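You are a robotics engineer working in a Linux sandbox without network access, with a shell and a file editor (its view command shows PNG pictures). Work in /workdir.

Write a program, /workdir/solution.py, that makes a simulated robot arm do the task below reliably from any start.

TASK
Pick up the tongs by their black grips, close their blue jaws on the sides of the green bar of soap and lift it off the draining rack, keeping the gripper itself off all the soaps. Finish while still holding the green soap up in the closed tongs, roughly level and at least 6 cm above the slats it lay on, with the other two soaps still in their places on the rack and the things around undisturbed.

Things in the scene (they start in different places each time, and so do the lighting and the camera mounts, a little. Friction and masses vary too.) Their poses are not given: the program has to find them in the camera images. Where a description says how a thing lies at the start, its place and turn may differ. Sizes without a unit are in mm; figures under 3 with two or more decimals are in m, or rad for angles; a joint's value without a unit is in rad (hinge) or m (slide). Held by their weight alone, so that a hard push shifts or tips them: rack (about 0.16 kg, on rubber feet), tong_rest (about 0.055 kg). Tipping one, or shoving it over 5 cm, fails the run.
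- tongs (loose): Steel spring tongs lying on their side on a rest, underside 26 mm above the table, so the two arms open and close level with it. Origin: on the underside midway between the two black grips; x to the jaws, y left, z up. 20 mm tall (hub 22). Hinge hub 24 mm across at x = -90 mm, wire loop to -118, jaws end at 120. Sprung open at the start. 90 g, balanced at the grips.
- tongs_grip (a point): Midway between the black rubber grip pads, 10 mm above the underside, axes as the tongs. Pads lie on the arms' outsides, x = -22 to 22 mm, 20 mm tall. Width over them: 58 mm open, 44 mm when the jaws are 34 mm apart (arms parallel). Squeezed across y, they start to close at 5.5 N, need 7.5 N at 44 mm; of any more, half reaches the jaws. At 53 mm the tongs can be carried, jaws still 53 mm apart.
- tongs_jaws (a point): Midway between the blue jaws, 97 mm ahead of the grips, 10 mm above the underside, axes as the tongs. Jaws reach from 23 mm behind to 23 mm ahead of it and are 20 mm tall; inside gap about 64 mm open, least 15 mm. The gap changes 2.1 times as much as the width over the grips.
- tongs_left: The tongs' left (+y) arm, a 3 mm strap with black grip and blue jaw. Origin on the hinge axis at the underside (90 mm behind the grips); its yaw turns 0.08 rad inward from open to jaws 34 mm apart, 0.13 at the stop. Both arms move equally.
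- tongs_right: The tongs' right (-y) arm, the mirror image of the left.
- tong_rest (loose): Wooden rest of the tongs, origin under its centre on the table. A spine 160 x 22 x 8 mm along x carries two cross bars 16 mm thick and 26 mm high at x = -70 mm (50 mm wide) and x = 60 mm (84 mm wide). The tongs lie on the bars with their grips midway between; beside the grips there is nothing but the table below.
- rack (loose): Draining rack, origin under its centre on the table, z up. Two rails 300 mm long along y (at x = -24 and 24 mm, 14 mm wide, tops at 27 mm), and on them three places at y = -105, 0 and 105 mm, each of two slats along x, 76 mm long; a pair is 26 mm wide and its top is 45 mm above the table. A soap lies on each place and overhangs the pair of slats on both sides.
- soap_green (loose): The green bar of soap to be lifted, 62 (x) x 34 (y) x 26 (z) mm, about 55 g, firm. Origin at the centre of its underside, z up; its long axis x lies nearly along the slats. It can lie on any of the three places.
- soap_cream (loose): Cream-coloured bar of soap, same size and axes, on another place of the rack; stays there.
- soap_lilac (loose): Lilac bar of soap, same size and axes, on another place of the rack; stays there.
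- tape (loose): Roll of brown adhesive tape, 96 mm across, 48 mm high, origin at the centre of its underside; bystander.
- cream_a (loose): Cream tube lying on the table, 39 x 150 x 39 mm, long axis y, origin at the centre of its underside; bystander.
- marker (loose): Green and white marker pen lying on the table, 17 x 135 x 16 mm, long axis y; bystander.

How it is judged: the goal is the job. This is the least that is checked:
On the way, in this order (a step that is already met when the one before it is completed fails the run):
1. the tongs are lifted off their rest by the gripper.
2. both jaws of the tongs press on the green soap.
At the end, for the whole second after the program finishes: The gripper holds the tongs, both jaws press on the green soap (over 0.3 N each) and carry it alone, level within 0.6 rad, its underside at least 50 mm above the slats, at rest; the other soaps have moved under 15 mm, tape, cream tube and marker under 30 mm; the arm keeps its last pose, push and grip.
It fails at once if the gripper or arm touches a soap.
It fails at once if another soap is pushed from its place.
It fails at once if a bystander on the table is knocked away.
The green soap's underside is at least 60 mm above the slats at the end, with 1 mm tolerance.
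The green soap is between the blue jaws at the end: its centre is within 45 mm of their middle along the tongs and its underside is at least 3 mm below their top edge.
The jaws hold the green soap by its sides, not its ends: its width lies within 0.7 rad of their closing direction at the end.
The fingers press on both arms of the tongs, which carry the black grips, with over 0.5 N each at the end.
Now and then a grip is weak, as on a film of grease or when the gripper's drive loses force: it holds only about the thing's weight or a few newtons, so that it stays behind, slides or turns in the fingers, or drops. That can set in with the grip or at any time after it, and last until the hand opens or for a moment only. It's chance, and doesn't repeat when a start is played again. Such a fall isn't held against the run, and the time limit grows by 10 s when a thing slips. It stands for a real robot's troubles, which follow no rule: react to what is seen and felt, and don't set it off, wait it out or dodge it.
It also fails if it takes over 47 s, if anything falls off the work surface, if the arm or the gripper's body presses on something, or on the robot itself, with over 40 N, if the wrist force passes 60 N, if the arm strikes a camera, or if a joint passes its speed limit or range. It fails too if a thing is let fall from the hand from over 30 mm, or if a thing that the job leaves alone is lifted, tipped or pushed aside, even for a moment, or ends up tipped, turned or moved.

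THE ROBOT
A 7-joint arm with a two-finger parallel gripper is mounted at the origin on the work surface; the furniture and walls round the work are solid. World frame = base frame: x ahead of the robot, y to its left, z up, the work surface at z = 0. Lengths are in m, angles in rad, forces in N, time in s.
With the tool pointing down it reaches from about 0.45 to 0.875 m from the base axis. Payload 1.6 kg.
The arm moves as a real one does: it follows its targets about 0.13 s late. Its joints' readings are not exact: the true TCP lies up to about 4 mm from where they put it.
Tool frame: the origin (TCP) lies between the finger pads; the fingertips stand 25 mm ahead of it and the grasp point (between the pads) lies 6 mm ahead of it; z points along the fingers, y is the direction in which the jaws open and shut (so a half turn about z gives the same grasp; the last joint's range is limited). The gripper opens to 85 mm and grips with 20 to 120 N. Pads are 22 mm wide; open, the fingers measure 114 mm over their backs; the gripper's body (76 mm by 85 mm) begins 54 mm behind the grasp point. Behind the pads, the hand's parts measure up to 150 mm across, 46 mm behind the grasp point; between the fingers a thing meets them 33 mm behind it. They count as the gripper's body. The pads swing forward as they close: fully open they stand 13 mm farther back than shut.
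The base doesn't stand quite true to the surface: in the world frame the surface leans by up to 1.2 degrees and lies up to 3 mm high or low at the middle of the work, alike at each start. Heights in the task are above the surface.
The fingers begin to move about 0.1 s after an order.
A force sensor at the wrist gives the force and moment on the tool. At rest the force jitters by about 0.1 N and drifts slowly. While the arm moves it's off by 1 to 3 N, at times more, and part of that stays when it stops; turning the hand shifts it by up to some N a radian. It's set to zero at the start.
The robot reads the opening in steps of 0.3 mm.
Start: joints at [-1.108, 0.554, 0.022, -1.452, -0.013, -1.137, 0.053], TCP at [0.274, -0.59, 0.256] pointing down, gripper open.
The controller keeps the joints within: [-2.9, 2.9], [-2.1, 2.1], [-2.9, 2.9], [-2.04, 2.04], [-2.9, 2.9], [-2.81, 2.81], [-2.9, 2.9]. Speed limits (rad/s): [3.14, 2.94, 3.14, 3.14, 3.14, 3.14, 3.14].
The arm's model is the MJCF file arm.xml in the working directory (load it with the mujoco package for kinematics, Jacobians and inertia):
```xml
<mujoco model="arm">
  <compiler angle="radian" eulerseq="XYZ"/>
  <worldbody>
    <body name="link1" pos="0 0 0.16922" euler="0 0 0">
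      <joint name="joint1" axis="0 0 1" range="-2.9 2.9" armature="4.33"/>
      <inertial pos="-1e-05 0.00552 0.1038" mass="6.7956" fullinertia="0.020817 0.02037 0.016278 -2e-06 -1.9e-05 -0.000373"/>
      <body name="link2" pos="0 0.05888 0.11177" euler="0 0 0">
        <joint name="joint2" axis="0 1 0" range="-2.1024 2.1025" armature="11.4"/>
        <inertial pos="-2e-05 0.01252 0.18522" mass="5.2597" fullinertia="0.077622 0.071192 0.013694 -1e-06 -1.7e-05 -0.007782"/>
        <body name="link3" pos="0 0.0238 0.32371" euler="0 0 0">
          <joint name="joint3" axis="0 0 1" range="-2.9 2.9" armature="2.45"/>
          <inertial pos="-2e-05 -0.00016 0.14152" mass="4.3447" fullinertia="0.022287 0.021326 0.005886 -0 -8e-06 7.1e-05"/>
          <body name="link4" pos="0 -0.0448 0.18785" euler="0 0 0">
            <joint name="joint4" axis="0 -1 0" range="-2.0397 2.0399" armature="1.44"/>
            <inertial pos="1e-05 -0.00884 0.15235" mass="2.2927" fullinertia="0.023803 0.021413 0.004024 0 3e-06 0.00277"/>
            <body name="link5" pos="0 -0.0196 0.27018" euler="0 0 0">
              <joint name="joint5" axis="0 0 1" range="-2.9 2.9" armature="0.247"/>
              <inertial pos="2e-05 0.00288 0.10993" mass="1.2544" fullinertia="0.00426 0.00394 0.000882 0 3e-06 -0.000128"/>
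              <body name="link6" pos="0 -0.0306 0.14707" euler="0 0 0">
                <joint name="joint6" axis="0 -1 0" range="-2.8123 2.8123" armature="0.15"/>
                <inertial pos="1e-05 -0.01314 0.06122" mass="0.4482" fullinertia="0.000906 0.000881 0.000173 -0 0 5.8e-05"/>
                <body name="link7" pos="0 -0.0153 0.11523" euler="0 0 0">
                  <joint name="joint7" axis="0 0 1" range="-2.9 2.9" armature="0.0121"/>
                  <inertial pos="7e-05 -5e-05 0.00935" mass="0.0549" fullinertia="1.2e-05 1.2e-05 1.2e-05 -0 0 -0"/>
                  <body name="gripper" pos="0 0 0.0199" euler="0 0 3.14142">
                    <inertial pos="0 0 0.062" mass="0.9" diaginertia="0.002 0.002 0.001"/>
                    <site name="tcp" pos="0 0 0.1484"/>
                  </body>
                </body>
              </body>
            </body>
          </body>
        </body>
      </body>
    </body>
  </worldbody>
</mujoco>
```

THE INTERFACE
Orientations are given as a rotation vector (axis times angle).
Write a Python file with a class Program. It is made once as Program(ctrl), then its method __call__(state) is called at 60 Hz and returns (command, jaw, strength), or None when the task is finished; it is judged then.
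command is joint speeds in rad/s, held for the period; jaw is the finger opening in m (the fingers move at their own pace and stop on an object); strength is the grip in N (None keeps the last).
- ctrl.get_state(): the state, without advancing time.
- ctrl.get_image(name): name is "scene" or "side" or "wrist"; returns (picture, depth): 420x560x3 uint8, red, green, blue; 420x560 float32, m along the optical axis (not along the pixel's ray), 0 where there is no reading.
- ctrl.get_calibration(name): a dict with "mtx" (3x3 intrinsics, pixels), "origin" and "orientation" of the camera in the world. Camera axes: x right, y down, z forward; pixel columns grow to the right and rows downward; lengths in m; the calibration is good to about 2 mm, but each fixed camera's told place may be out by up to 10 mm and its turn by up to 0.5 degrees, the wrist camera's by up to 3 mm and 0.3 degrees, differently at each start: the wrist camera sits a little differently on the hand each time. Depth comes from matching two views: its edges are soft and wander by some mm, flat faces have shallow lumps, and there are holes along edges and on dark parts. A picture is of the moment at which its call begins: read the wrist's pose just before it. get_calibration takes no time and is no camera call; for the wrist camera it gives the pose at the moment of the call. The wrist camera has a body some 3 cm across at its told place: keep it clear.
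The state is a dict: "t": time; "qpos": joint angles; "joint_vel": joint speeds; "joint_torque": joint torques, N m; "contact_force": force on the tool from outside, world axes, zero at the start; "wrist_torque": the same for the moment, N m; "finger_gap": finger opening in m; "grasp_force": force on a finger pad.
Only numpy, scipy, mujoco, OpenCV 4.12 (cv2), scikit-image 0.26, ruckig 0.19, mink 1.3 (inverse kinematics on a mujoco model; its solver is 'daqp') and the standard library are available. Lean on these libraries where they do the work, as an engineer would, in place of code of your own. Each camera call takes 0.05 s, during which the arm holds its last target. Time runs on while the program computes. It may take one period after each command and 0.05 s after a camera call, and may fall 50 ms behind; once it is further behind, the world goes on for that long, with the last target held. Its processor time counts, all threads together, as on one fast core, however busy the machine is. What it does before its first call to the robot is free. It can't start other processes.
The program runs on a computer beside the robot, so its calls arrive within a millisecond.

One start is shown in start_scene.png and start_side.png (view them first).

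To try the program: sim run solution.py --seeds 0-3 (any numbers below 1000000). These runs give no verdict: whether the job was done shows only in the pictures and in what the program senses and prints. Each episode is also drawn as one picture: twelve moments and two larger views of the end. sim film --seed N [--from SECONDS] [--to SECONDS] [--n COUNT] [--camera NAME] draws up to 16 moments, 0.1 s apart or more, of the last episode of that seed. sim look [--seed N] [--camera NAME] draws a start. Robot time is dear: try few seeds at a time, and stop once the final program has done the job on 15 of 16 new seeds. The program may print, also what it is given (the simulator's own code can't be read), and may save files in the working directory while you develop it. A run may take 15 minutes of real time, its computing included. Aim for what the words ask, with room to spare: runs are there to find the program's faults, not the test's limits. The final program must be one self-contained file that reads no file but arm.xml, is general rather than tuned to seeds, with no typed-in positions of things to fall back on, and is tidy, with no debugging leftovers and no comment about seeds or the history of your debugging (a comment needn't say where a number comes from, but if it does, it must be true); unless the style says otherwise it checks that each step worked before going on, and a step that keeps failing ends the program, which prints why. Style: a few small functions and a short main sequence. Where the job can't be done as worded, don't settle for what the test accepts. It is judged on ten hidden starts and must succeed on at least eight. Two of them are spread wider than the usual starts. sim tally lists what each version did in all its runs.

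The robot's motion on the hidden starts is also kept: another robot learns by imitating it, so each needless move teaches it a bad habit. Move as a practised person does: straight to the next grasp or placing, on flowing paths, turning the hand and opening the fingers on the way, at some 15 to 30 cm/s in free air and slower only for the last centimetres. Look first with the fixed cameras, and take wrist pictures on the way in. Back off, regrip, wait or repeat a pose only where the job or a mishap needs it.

View /workdir/start_scene.png

View /workdir/start_side.png

```bash
cd /workdir; ls -la; cat arm.xml | head -5; sim --help; nproc; which python python3; python3 -V
```

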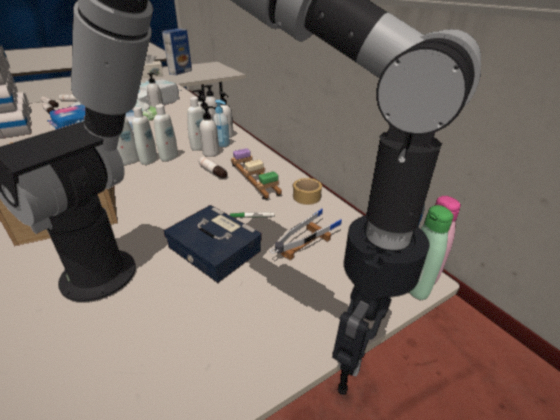

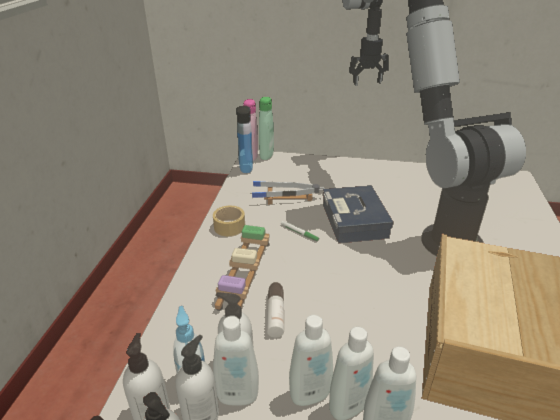

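```text
total 604
drwxr-xr-x  3 agent agent   4096 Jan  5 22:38 .
drwxr-xr-x 23 root  root    4096 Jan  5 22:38 ..
-rw-r--r--  1 agent agent   2410 Jan  1  1970 arm.xml
drwxr-xr-x  2 agent agent   4096 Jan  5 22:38 pics
-rw-r--r--  1 agent agent 363715 Jan  1  1970 start_scene.png
-rw-r--r--  1 agent agent 236801 Jan  1  1970 start_side.png
<mujoco model="arm">
  <compiler angle="radian" eulerseq="XYZ"/>
  <worldbody>
    <body name="link1" pos="0 0 0.16922" euler="0 0 0">
      <joint name="joint1" axis="0 0 1" range="-2.9 2.9" armature="4.33"/>
usage: sim [-h] {run,look,film,tally} ...

positional arguments:
  {run,look,film,tally}

options:
  -h, --help            show this help message and exit
4
/bin/python
/bin/python3
Python 3.13.15
```

```bash
cd /workdir; sim run --help; sim look --help; sim film --help; mkdir -p dev
cat > dev/grab.py <<'E'
import numpy as np, pickle, time, os
class Program:
    def __init__(s, ctrl):
        d={'state':ctrl.get_state()}
        for n in ('scene','side','wrist'):
            d[n]=(ctrl.get_calibration(n),)+tuple(ctrl.get_image(n))
            print(n,d[n][0])
        print(d['state'])
        pickle.dump(d,open('dev/start_%d.pkl'%(time.time()*1000),'wb'))
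    def __call__(s,st): return None
E
sim run dev/grab.py --seeds 0-1; ls dev pics
```

```text
usage: sim run [-h] [--seeds SEEDS] [--film] program

positional arguments:
  program

options:
  -h, --help     show this help message and exit
  --seeds SEEDS
  --film
usage: sim look [-h] [--seed SEED] [--camera CAMERA]

options:
  -h, --help       show this help message and exit
  --seed SEED
  --camera CAMERA
usage: sim film [-h] [--seed SEED] [--from START] [--to STOP] [--n N]
                [--camera CAMERA]

options:
  -h, --help       show this help message and exit
  --seed SEED
  --from START
  --to STOP
  --n N
  --camera CAMERA
seed 0: ran (1.45 s)
  peaks (forces smoothed over 0.04 s; joint_speed as a share of its limit): {'wrist_N': 0.02, 'joint_speed': 0.0}
  printed:
    scene {'mtx': array([[341.48066384,   0.        , 279.48085773],
           [  0.        , 341.48066384, 205.34297895],
           [  0.        ,   0.        ,   1.        ]]), 'origin': array([ 0.04759517, -0.75364905,  0.6214666 ]), 'orientation': array([-2.07999333,  0.61618335, -0.28008844])}
    side {'mtx': array([[456.74293473,   0.        , 280.40988822],
           [  0.        , 456.74293473, 210.38354593],
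           [  0.        ,   0.        ,   1.        ]]), 'origin': array([0.28839572, 1.10153713, 0.79547599]), 'orientation': array([-0.22686116,  2.68233505, -1.45785056])}
    wrist {'mtx': array([[380.68548387,   0.        , 278.95122997],
           [  0.        , 380.68548387, 206.13702374],
           [  0.        ,   0.        ,   1.        ]]), 'origin': array([ 0.30559626, -0.65190162,  0.37367426]), 'orientation': array([ 0.65628124, -2.98103677, -0.42643922])}
    {'t': 0.0, 'qpos': array([-1.10781776,  0.55437011,  0.02246354, -1.4525325 , -0.0129257 ,
           -1.136574  ,  0.05280448]), 'joint_vel': array([-0.00085656, -0.00019774, -0.00071786, -0.00013051,  0.00085129,
            0.00195193,  0.00030801]), 'joint_torque': array([ 3.25670470e-01, -4.08112998e+01, -1.51535940e+00,  1.26878979e+01,
           -5.15502475e-01, -5.73750445e-03,  3.89731114e-03]), 'contact_force': array([0., 0., 0.]), 'wrist_torque': array([-0.00146044, -0.00094466, -0.00219673]), 'grasp_force': 0.0, 'finger_gap': 0.08534599999999999}
seed 1: ran (1.45 s)
  peaks (forces smoothed over 0.04 s; joint_speed as a share of its limit): {'wrist_N': 0.02, 'joint_speed': 0.0}
  printed:
    scene {'mtx': array([[341.48066384,   0.        , 279.48085773],
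           [  0.        , 341.48066384, 205.34297895],
           [  0.        ,   0.        ,   1.        ]]), 'origin': array([ 0.06548513, -0.73409705,  0.62012006]), 'orientation': array([-2.08575063,  0.59899088, -0.30880889])}
    side {'mtx': array([[456.74293473,   0.        , 280.40988822],
           [  0.        , 456.74293473, 210.38354593],
           [  0.        ,   0.        ,   1.        ]]), 'origin': array([0.30630807, 1.10613609, 0.81898995]), 'orientation': array([-0.20705083,  2.70484066, -1.44659694])}
    wrist {'mtx': array([[380.68548387,   0.        , 278.95122997],
           [  0.        , 380.68548387, 206.13702374],
           [  0.        ,   0.        ,   1.        ]]), 'origin': array([ 0.30559414, -0.65190233,  0.37367346]), 'orientation': array([ 0.65628124, -2.98103677, -0.42643922])}
    {'t': 0.0, 'qpos': array([-1.10781498,  0.55437266,  0.02245966, -1.45253527, -0.01292492,
           -1.13656664,  0.05279899]), 'joint_vel': array([-0.00072663,  0.00013225,  0.00097738,  0.00063817,  0.00096283,
            0.00127747,  0.00056258]), 'joint_torque': array([ 3.26241227e-01, -4.08070528e+01, -1.51331772e+00,  1.26929534e+01,
           -5.11719324e-01, -4.10636857e-03,  3.83081494e-03]), 'contact_force': array([0., 0., 0.]), 'wrist_torque': array([ 0.00216775, -0.00495972,  0.00146738]), 'grasp_force': 0.0, 'finger_gap': 0.08534599999999999}
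2 run
dev:
grab.py
start_1799214634701.pkl
start_1799214634819.pkl

pics:
```

```bash
cd /workdir; sim run dev/grab.py --seeds 2-11 | grep -c ran; cd dev; i=0; for f in $(ls start_17*.pkl); do mv $f s$i.pkl; i=$((i+1)); done; ls
cat > mont.py <<'E'
import pickle,cv2,numpy as np
for n,box in (('scene',(100,330,130,440)),('side',(120,350,130,440))):
    ims=[cv2.resize(pickle.load(open(f's{i}.pkl','rb'))[n][1][box[0]:box[1],box[2]:box[3],::-1],None,fx=1.6,fy=1.6,interpolation=cv2.INTER_CUBIC) for i in range(12)]
    cv2.imwrite(f'm_{n}.png',np.vstack([np.hstack(ims[k:k+4]) for k in (0,4,8)]))
E
python mont.py; cd ..; sim look --seed 3 --camera wrist
```

View /workdir/dev/m_scene.png

View /workdir/dev/m_side.png

```text
10
grab.py
s0.pkl
s1.pkl
s10.pkl
s11.pkl
s2.pkl
s3.pkl
s4.pkl
s5.pkl
s6.pkl
s7.pkl
s8.pkl
s9.pkl
picture: /workdir/pics/look_1.png
```

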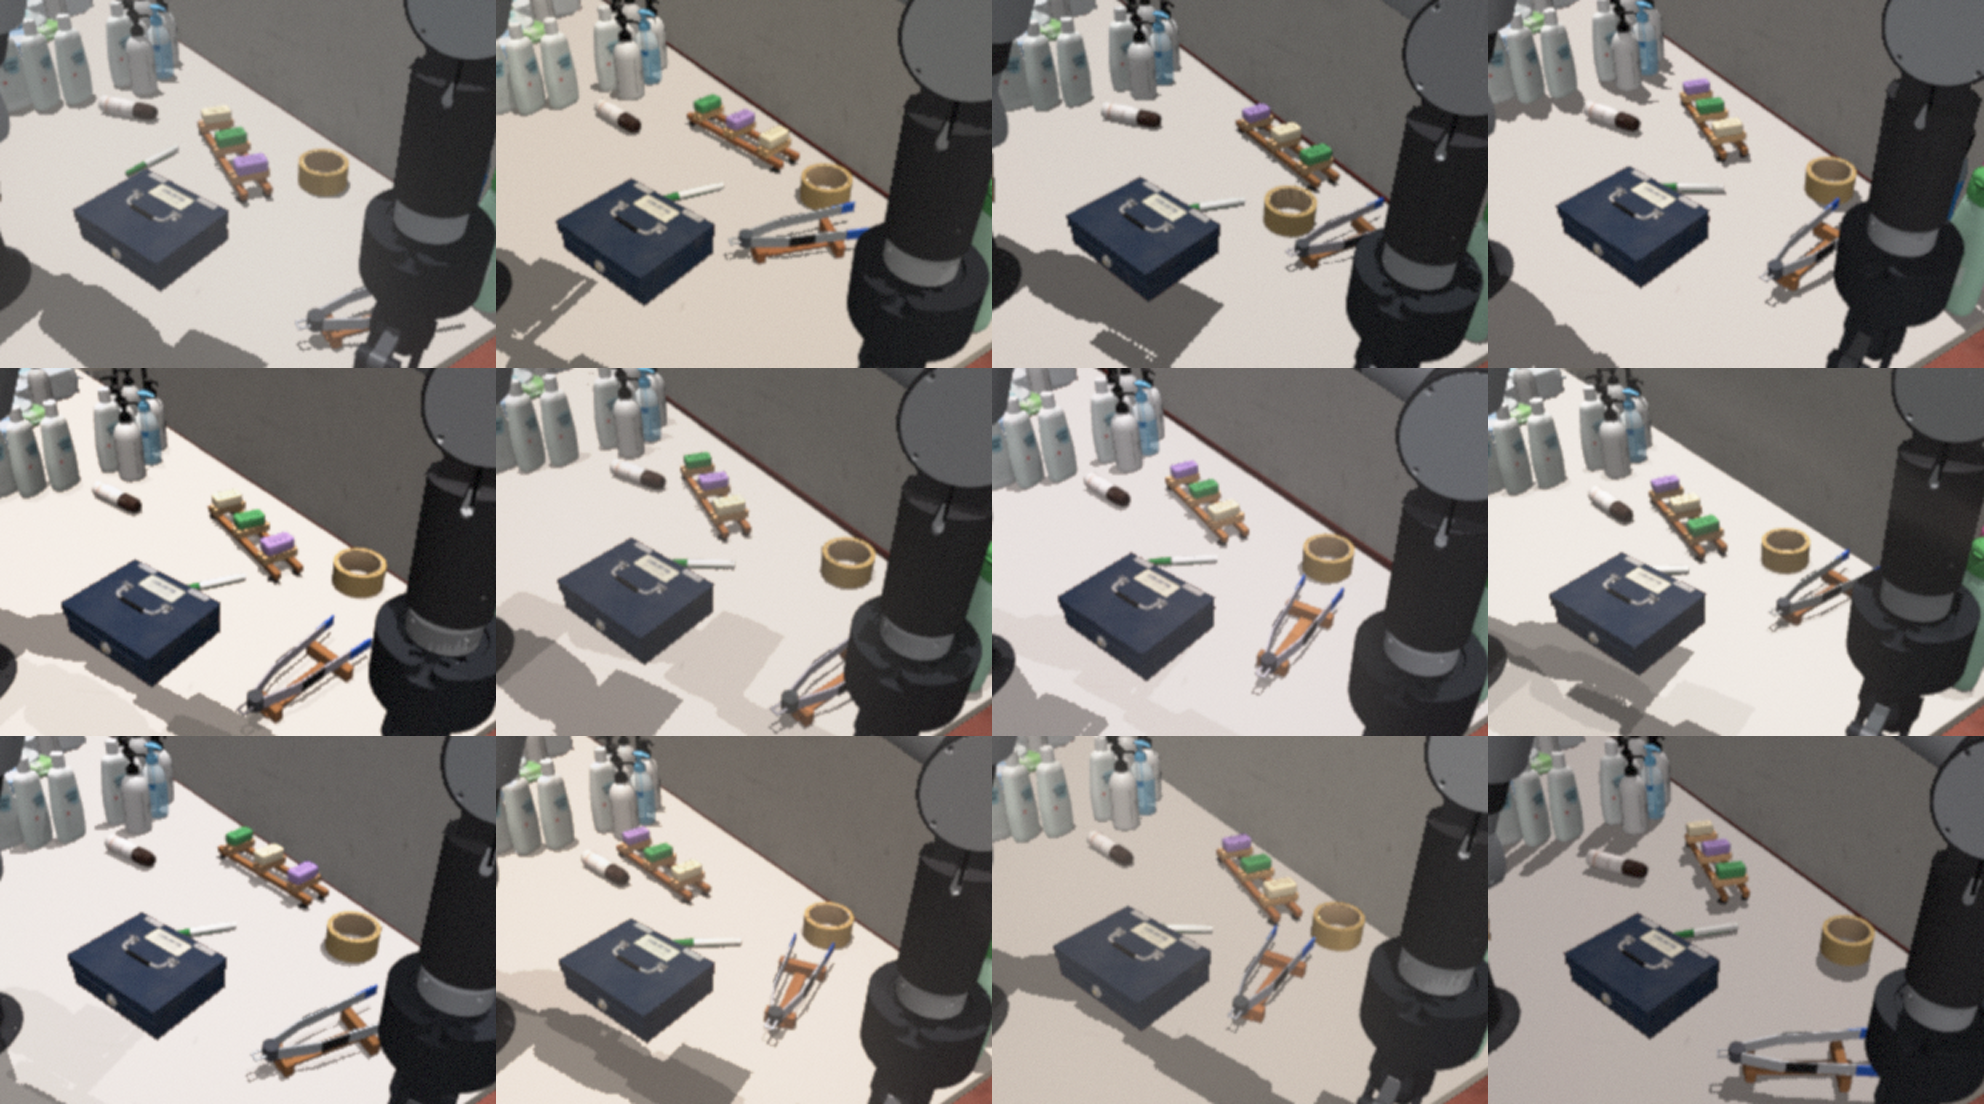

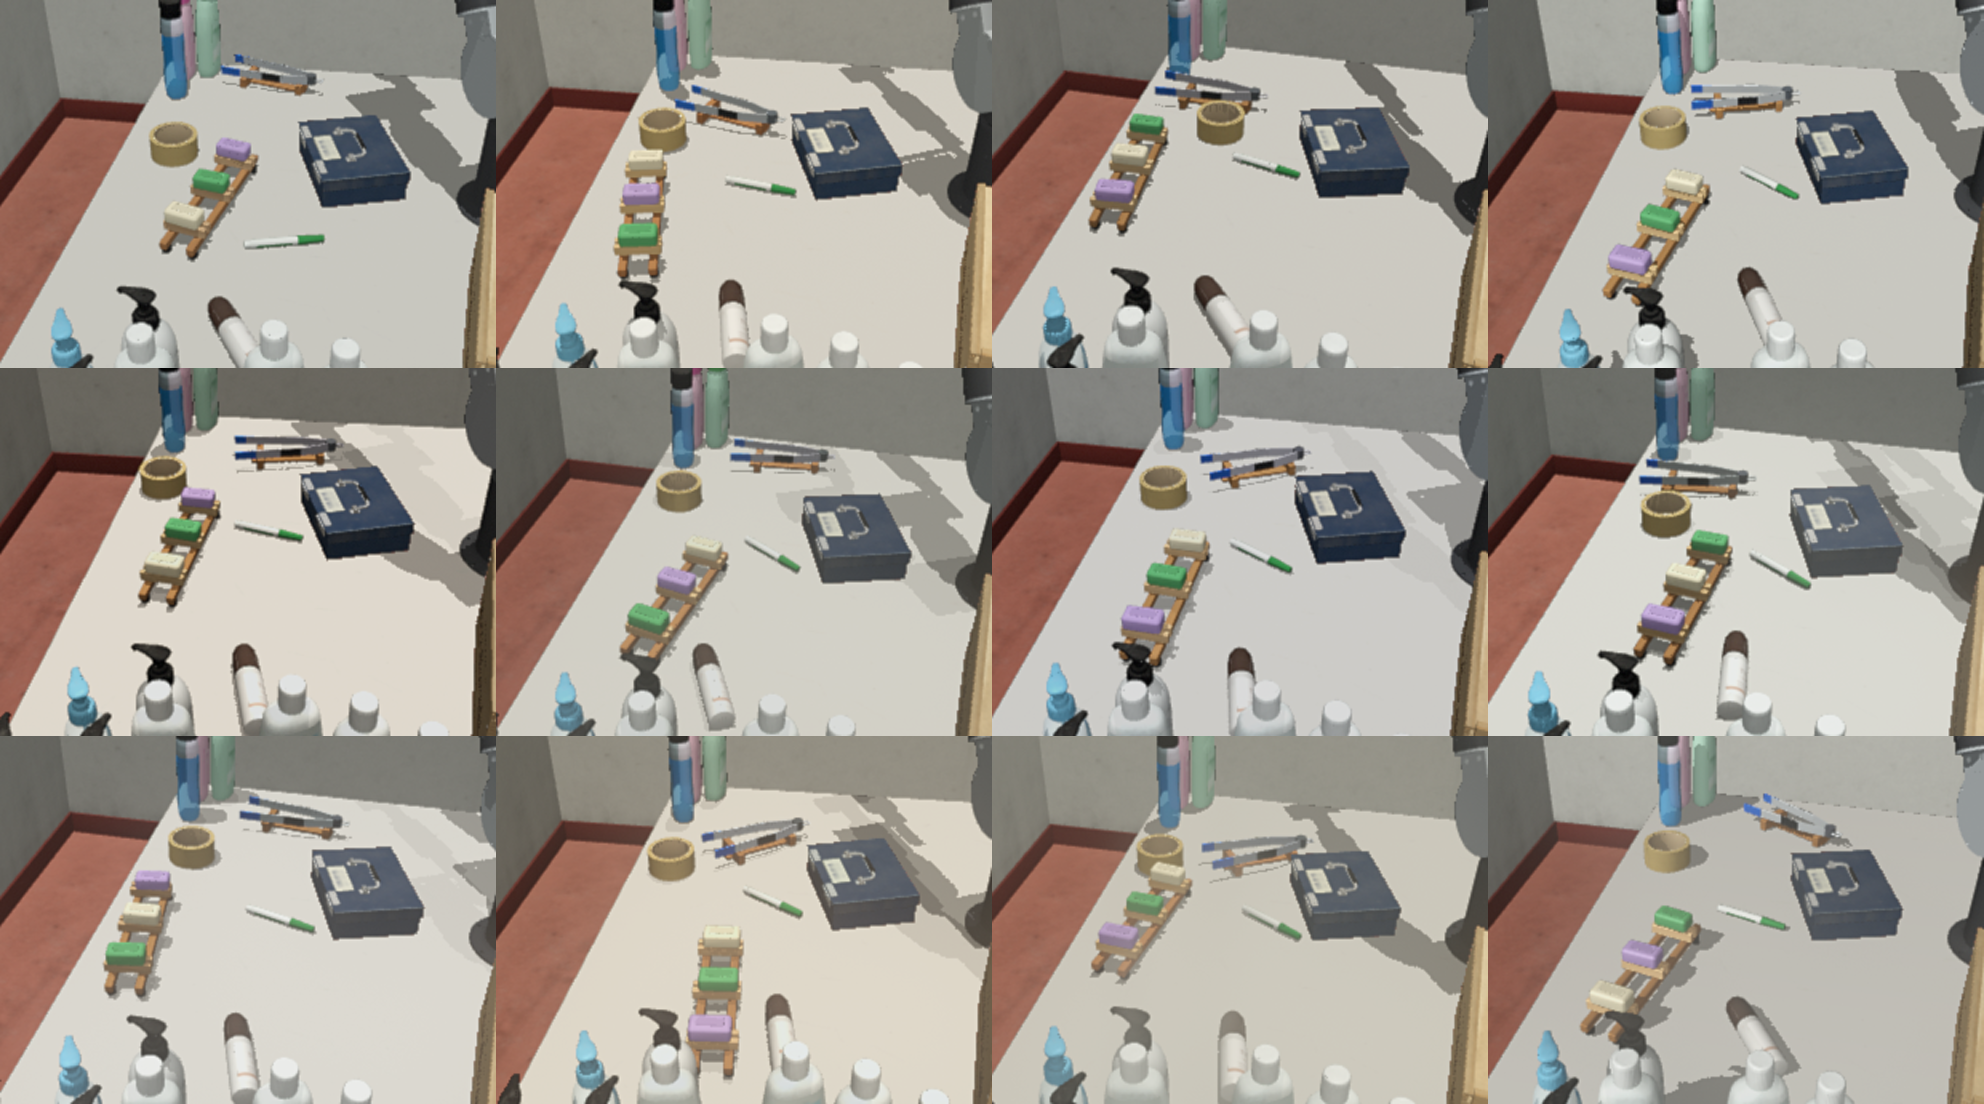

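```bash
cd /workdir/dev; cat > top.py <<'E'
import pickle,cv2,numpy as np,mujoco
from scipy.spatial.transform import Rotation as R
def cloud(c,d):
    v,u=np.indices(d.shape);K=c['mtx']
    p=np.stack([(u-K[0,2])/K[0,0]*d,(v-K[1,2])/K[1,1]*d,d],-1)
    return p@R.from_rotvec(c['orientation']).as_matrix().T+c['origin']
if __name__=='__main__':
  rows=[]
  for i in (0,2,10):
    D=pickle.load(open(f's{i}.pkl','rb'));row=[]
    for n in ('side','scene'):
        c,im,d=D[n];P=cloud(c,d);m=(d>0)&(P[...,0]>0.1)&(P[...,0]<.9)&(abs(P[...,1])<.6)&(P[...,2]<.3)&(P[...,2]>-.05)
        p=P[m];col=im[m];o=np.argsort(p[:,2]);p=p[o];col=col[o]
        A=np.zeros((600,400,3),np.uint8);H=np.zeros((600,400),np.uint8)
        r=((.6-p[:,1])*500).astype(int);cc=((p[:,0]-.1)*500).astype(int)
        for a in (0,1):
          for b in (0,1):
            A[np.minimum(r+a,599),np.minimum(cc+b,399)]=col[:,::-1];H[np.minimum(r+a,599),np.minimum(cc+b,399)]=np.clip((p[:,2]+.02)*2000,0,255)
        row+=[A,cv2.applyColorMap(H,cv2.COLORMAP_TURBO)]
    rows.append(np.hstack(row))
  cv2.imwrite('top.png',np.vstack(rows))
  m=mujoco.MjModel.from_xml_path('../arm.xml');dd=mujoco.MjData(m);dd.qpos[:]=D['state']['qpos'];mujoco.mj_forward(m,dd)
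  T=dd.site_xmat[0].reshape(3,3);c=D['wrist'][0];np.set_printoptions(precision=4,suppress=True)
  print(T,dd.site_xpos,T.T@(c['origin']-dd.site_xpos[0]),T.T@R.from_rotvec(c['orientation']).as_matrix())
E
python top.py
```

View /workdir/dev/top.png

View /workdir/pics/look_1.png

```text
[[ 0.4213 -0.9069 -0.0007]
 [-0.9069 -0.4213  0.0016]
 [-0.0017 -0.     -1.    ]] [[ 0.2736 -0.5891  0.2554]] [ 0.0702 -0.0025 -0.1184] [[-0.0017 -0.9605 -0.2784]
 [ 1.     -0.0013 -0.0017]
 [ 0.0013 -0.2784  0.9605]]
```

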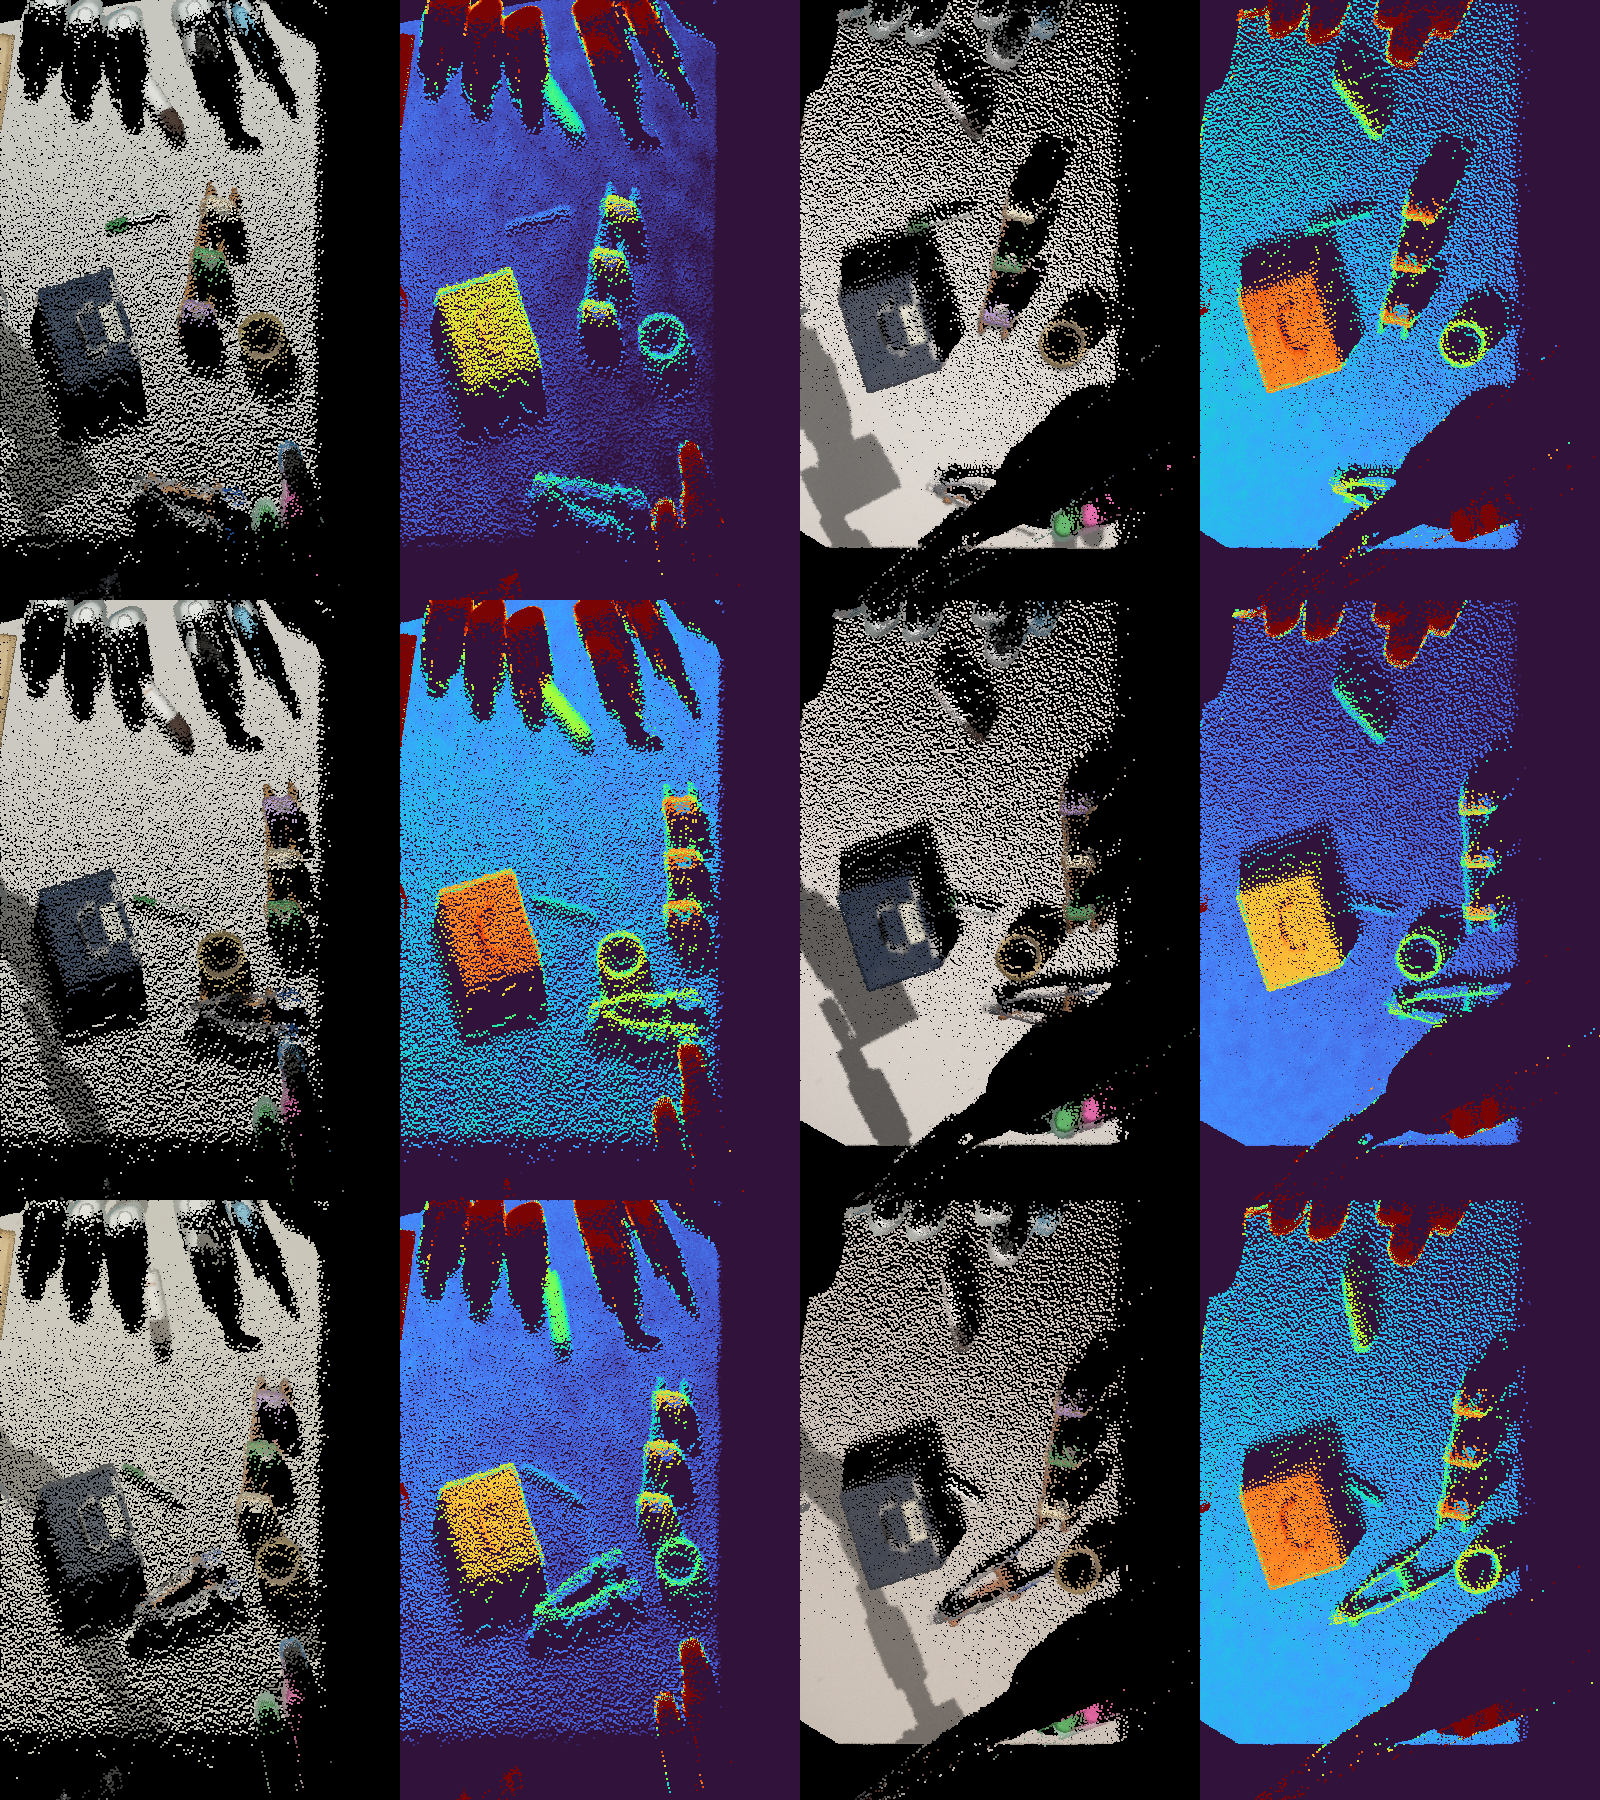

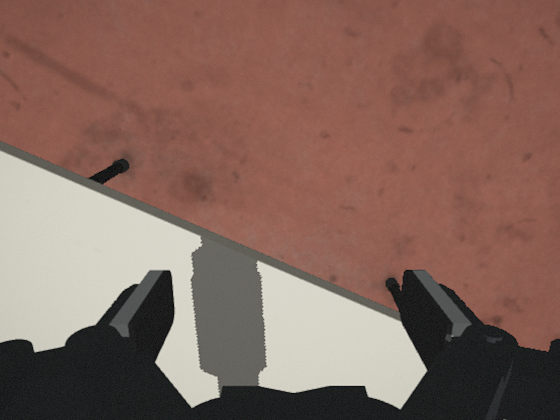

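```bash
cd /workdir/dev; cat > reach.py <<'E'
import pickle,cv2,numpy as np,mujoco,mink,time
from top import *
np.set_printoptions(precision=3,suppress=True,linewidth=160)
for i in range(12):
    D=pickle.load(open(f's{i}.pkl','rb'))
    for n in ('side','scene'):
        c,im,d=D[n];P=cloud(c,d);p=P[(d>0)&(P[...,0]>0.1)&(P[...,0]<.9)&(abs(P[...,1])<.6)&(abs(P[...,2])<.06)]
        A=np.c_[p[:,0]-.55,p[:,1],np.ones(len(p))];w=np.array([0,0,np.median(p[:,2])])
        for t in (.02,.008,.004):
            k=abs(A@w-p[:,2])<t;w=np.linalg.lstsq(A[k],p[k,2])[0]
        s=c['origin'][2]/(c['origin'][2]-w[2])
        h=(P[...,2]-(P[...,0]-.55)*w[0]-P[...,1]*w[1]-w[2]);hsv=cv2.cvtColor(im,cv2.COLOR_RGB2HSV)
        g=(hsv[...,0]>40)&(hsv[...,0]<85)&(hsv[...,1]>50)&(h>.045)&(h<.08)&(abs(P[...,1])<.35)&(P[...,0]>.4)
        print(i,n,w,P[g].mean(0),cloud(c,d*s)[g].mean(0),g.sum(),np.median(hsv[g],0))
    print(D['wrist'][2][290,160],D['wrist'][2][300,420],D['wrist'][2][400,280])
m=mujoco.MjModel.from_xml_path('../arm.xml')
for r in (.52,.5,.48,.45,.42,.38):
  for pitch in (0,.2,.35):
    cf=mink.Configuration(m);cf.update(D['state']['qpos']*[0,1,1,1,1,1,1]);t=mink.FrameTask('tcp','site',1,.3)
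    t.set_target(mink.SE3.from_rotation_and_translation(mink.SO3.from_matrix(R.from_euler('ZYX',[0,pitch,np.pi]).as_matrix()),np.array([r,0,.05+.1*pitch])))
    t0=time.time();L=[mink.ConfigurationLimit(m)]
    for k in range(100): cf.integrate_inplace(mink.solve_ik(cf,[t],.1,'daqp',1e-4,limits=L),.1)
    print(r,pitch,cf.q,t.compute_error(cf),(time.time()-t0)*10)
E
python reach.py
```

```text
0 side [-0.017  0.003 -0.013] [0.514 0.09  0.05 ] [0.511 0.107 0.062] 257 [ 66. 114. 153.]
0 scene [-0.015  0.006  0.008] [0.512 0.069 0.072] [0.518 0.08  0.065] 171 [ 63.  77. 127.]
0.12545496 0.12506227 0.08133115
1 side [-0.012 -0.002 -0.002] [0.589 0.26  0.061] [0.588 0.263 0.063] 323 [ 64. 108. 167.]
1 scene [-0.008  0.004  0.001] [0.592 0.249 0.063] [0.593 0.251 0.063] 126 [ 63.  109.  132.5]
0.13413236 0.11840155 0.08065824
2 side [-0.007 -0.008  0.009] [ 0.663 -0.013  0.071] [ 0.667 -0.025  0.063] 213 [ 65. 113. 140.]
2 scene [-0.006 -0.005 -0.003] [ 0.656 -0.028  0.06 ] [ 0.653 -0.031  0.063] 174 [ 65. 111. 116.]
0.0 0.0 0.07699859
3 side [-0.003  0.005 -0.008] [0.588 0.218 0.056] [0.586 0.227 0.063] 294 [ 66. 115. 162.]
3 scene [-0.008  0.007  0.002] [0.568 0.198 0.067] [0.57  0.2   0.065] 133 [ 64. 109. 119.]
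0.0 0.12355225 0.08283583
4 side [-0.007  0.003  0.001] [0.575 0.082 0.063] [0.575 0.081 0.063] 243 [ 64. 111. 143.]
4 scene [-0.012 -0.004 -0.   ] [0.571 0.063 0.063] [0.57  0.063 0.063] 172 [ 64.  111.5 145.5]
0.12697124 0.12384467 0.0750866
5 side [-0.014  0.004 -0.011] [0.579 0.282 0.053] [0.575 0.292 0.063] 314 [ 63.  93. 164.]
5 scene [-0.013 -0.002  0.003] [0.565 0.271 0.066] [0.567 0.274 0.064] 130 [ 62.   79.5 137.5]
0.1275221 0.123151325 0.07801439
6 side [-0.002 -0.001  0.006] [0.555 0.22  0.07 ] [0.556 0.214 0.065] 307 [ 67. 116. 159.]
6 scene [-0.005 -0.     0.007] [0.552 0.2   0.071] [0.557 0.209 0.065] 143 [ 63.  86. 141.]
0.124441326 0.1245363 0.07919904
7 side [-0.009 -0.001  0.   ] [0.504 0.081 0.065] [0.504 0.081 0.065] 264 [ 65. 104. 153.]
7 scene [-0.013  0.002 -0.001] [0.494 0.06  0.064] [0.494 0.058 0.065] 186 [ 62.   83.  140.5]
0.1307298 0.119750135 0.07786803
8 side [-0.013  0.006 -0.015] [0.64  0.252 0.049] [0.634 0.268 0.063] 313 [ 62.  86. 170.]
8 scene [-0.006  0.006  0.006] [0.628 0.23  0.071] [0.634 0.24  0.065] 117 [ 65. 112. 126.]
0.1244896 0.12468785 0.078760654
9 side [-0.011 -0.006  0.006] [0.484 0.274 0.071] [0.485 0.268 0.065] 327 [ 58.  80. 178.]
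9 scene [-0.003 -0.006 -0.   ] [0.491 0.267 0.062] [0.491 0.267 0.063] 139 [ 59.  80. 140.]
0.13122085 0.120113395 0.07961061
10 side [-0.012  0.004 -0.006] [0.621 0.105 0.058] [0.619 0.113 0.063] 249 [ 57.  73. 153.]
10 scene [-0.006  0.004  0.009] [0.621 0.081 0.073] [0.629 0.093 0.065] 162 [ 61.  82. 143.]
0.13251127 0.119423896 0.08070871
11 side [-0.008  0.001  0.006] [0.571 0.131 0.07 ] [0.574 0.123 0.065] 254 [ 62.  83. 159.]
11 scene [-0.013 -0.003 -0.005] [0.546 0.109 0.058] [0.542 0.103 0.062] 146 [ 64.  108.5 101. ]
0.1270161 0.12502186 0.08089846
0.52 0 [ 0.202  0.689 -0.207 -1.904  0.244 -0.572 -0.165] [ 0. -0.  0.  0.  0.  0.] 0.15996217727661133
0.52 0.2 [ 0.046  0.679  0.003 -1.806  0.01  -0.856  0.041] [ 0. -0.  0.  0.  0.  0.] 0.1614856719970703
0.52 0.35 [ 0.029  0.722  0.024 -1.693  0.001 -1.076  0.049] [0. 0. 0. 0. 0. 0.] 0.15117168426513672
0.5 0 [ 0.303  0.714 -0.349 -1.918  0.419 -0.582 -0.322] [ 0.  0. -0.  0.  0.  0.] 0.13640642166137695
0.5 0.2 [ 0.052  0.656 -0.004 -1.86   0.017 -0.826  0.037] [ 0. -0. -0.  0.  0.  0.] 0.143280029296875
0.5 0.35 [ 0.035  0.697  0.016 -1.749  0.008 -1.045  0.045] [-0.  0.  0.  0.  0.  0.] 0.1388716697692871
0.48 0 [ 0.384  0.738 -0.464 -1.939  0.567 -0.596 -0.455] [ 0. -0. -0.  0.  0.  0.] 0.15036582946777344
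0.48 0.2 [ 0.059  0.634 -0.011 -1.912  0.023 -0.796  0.033] [ 0. -0. -0.  0.  0.  0.] 0.1418590545654297
0.48 0.35 [ 0.042  0.674  0.008 -1.803  0.014 -1.014  0.04 ] [ 0. -0. -0.  0.  0.  0.] 0.1419687271118164
0.45 0 [ 0.458  0.754 -0.565 -1.99   0.705 -0.601 -0.587] [0. 0. 0. 0. 0. 0.] 0.1391458511352539
0.45 0.2 [ 0.199  0.644 -0.196 -1.945  0.177 -0.771 -0.111] [-0. -0.  0.  0.  0.  0.] 0.11184453964233398
0.45 0.35 [ 0.052  0.639 -0.002 -1.883  0.023 -0.969  0.034] [0. 0. 0. 0. 0. 0.] 0.12119293212890625
0.42 0 [ 0.535  0.783 -0.676 -2.04   0.855 -0.624 -0.732] [ 0.  0. -0.  0.  0.  0.] 0.13609647750854492
0.42 0.2 [ 0.397  0.709 -0.472 -1.957  0.429 -0.789 -0.346] [-0. -0. -0.  0.  0.  0.] 0.13930797576904297
0.42 0.35 [ 0.063  0.606 -0.013 -1.96   0.031 -0.925  0.028] [-0. -0.  0.  0.  0.  0.] 0.14498472213745117
0.38 0 [ 0.778  1.475 -1.456 -2.04   1.52  -1.431 -1.251] [-0.006  0.     0.001 -0.     0.017  0.   ] 0.14953851699829102
0.38 0.2 [ 0.562  0.791 -0.711 -2.006  0.67  -0.828 -0.579] [ 0. -0.  0.  0.  0.  0.] 0.1391911506652832
0.38 0.35 [ 0.352  0.674 -0.401 -1.975  0.307 -0.916 -0.246] [ 0. -0. -0.  0.  0.  0.] 0.12941837310791016
```

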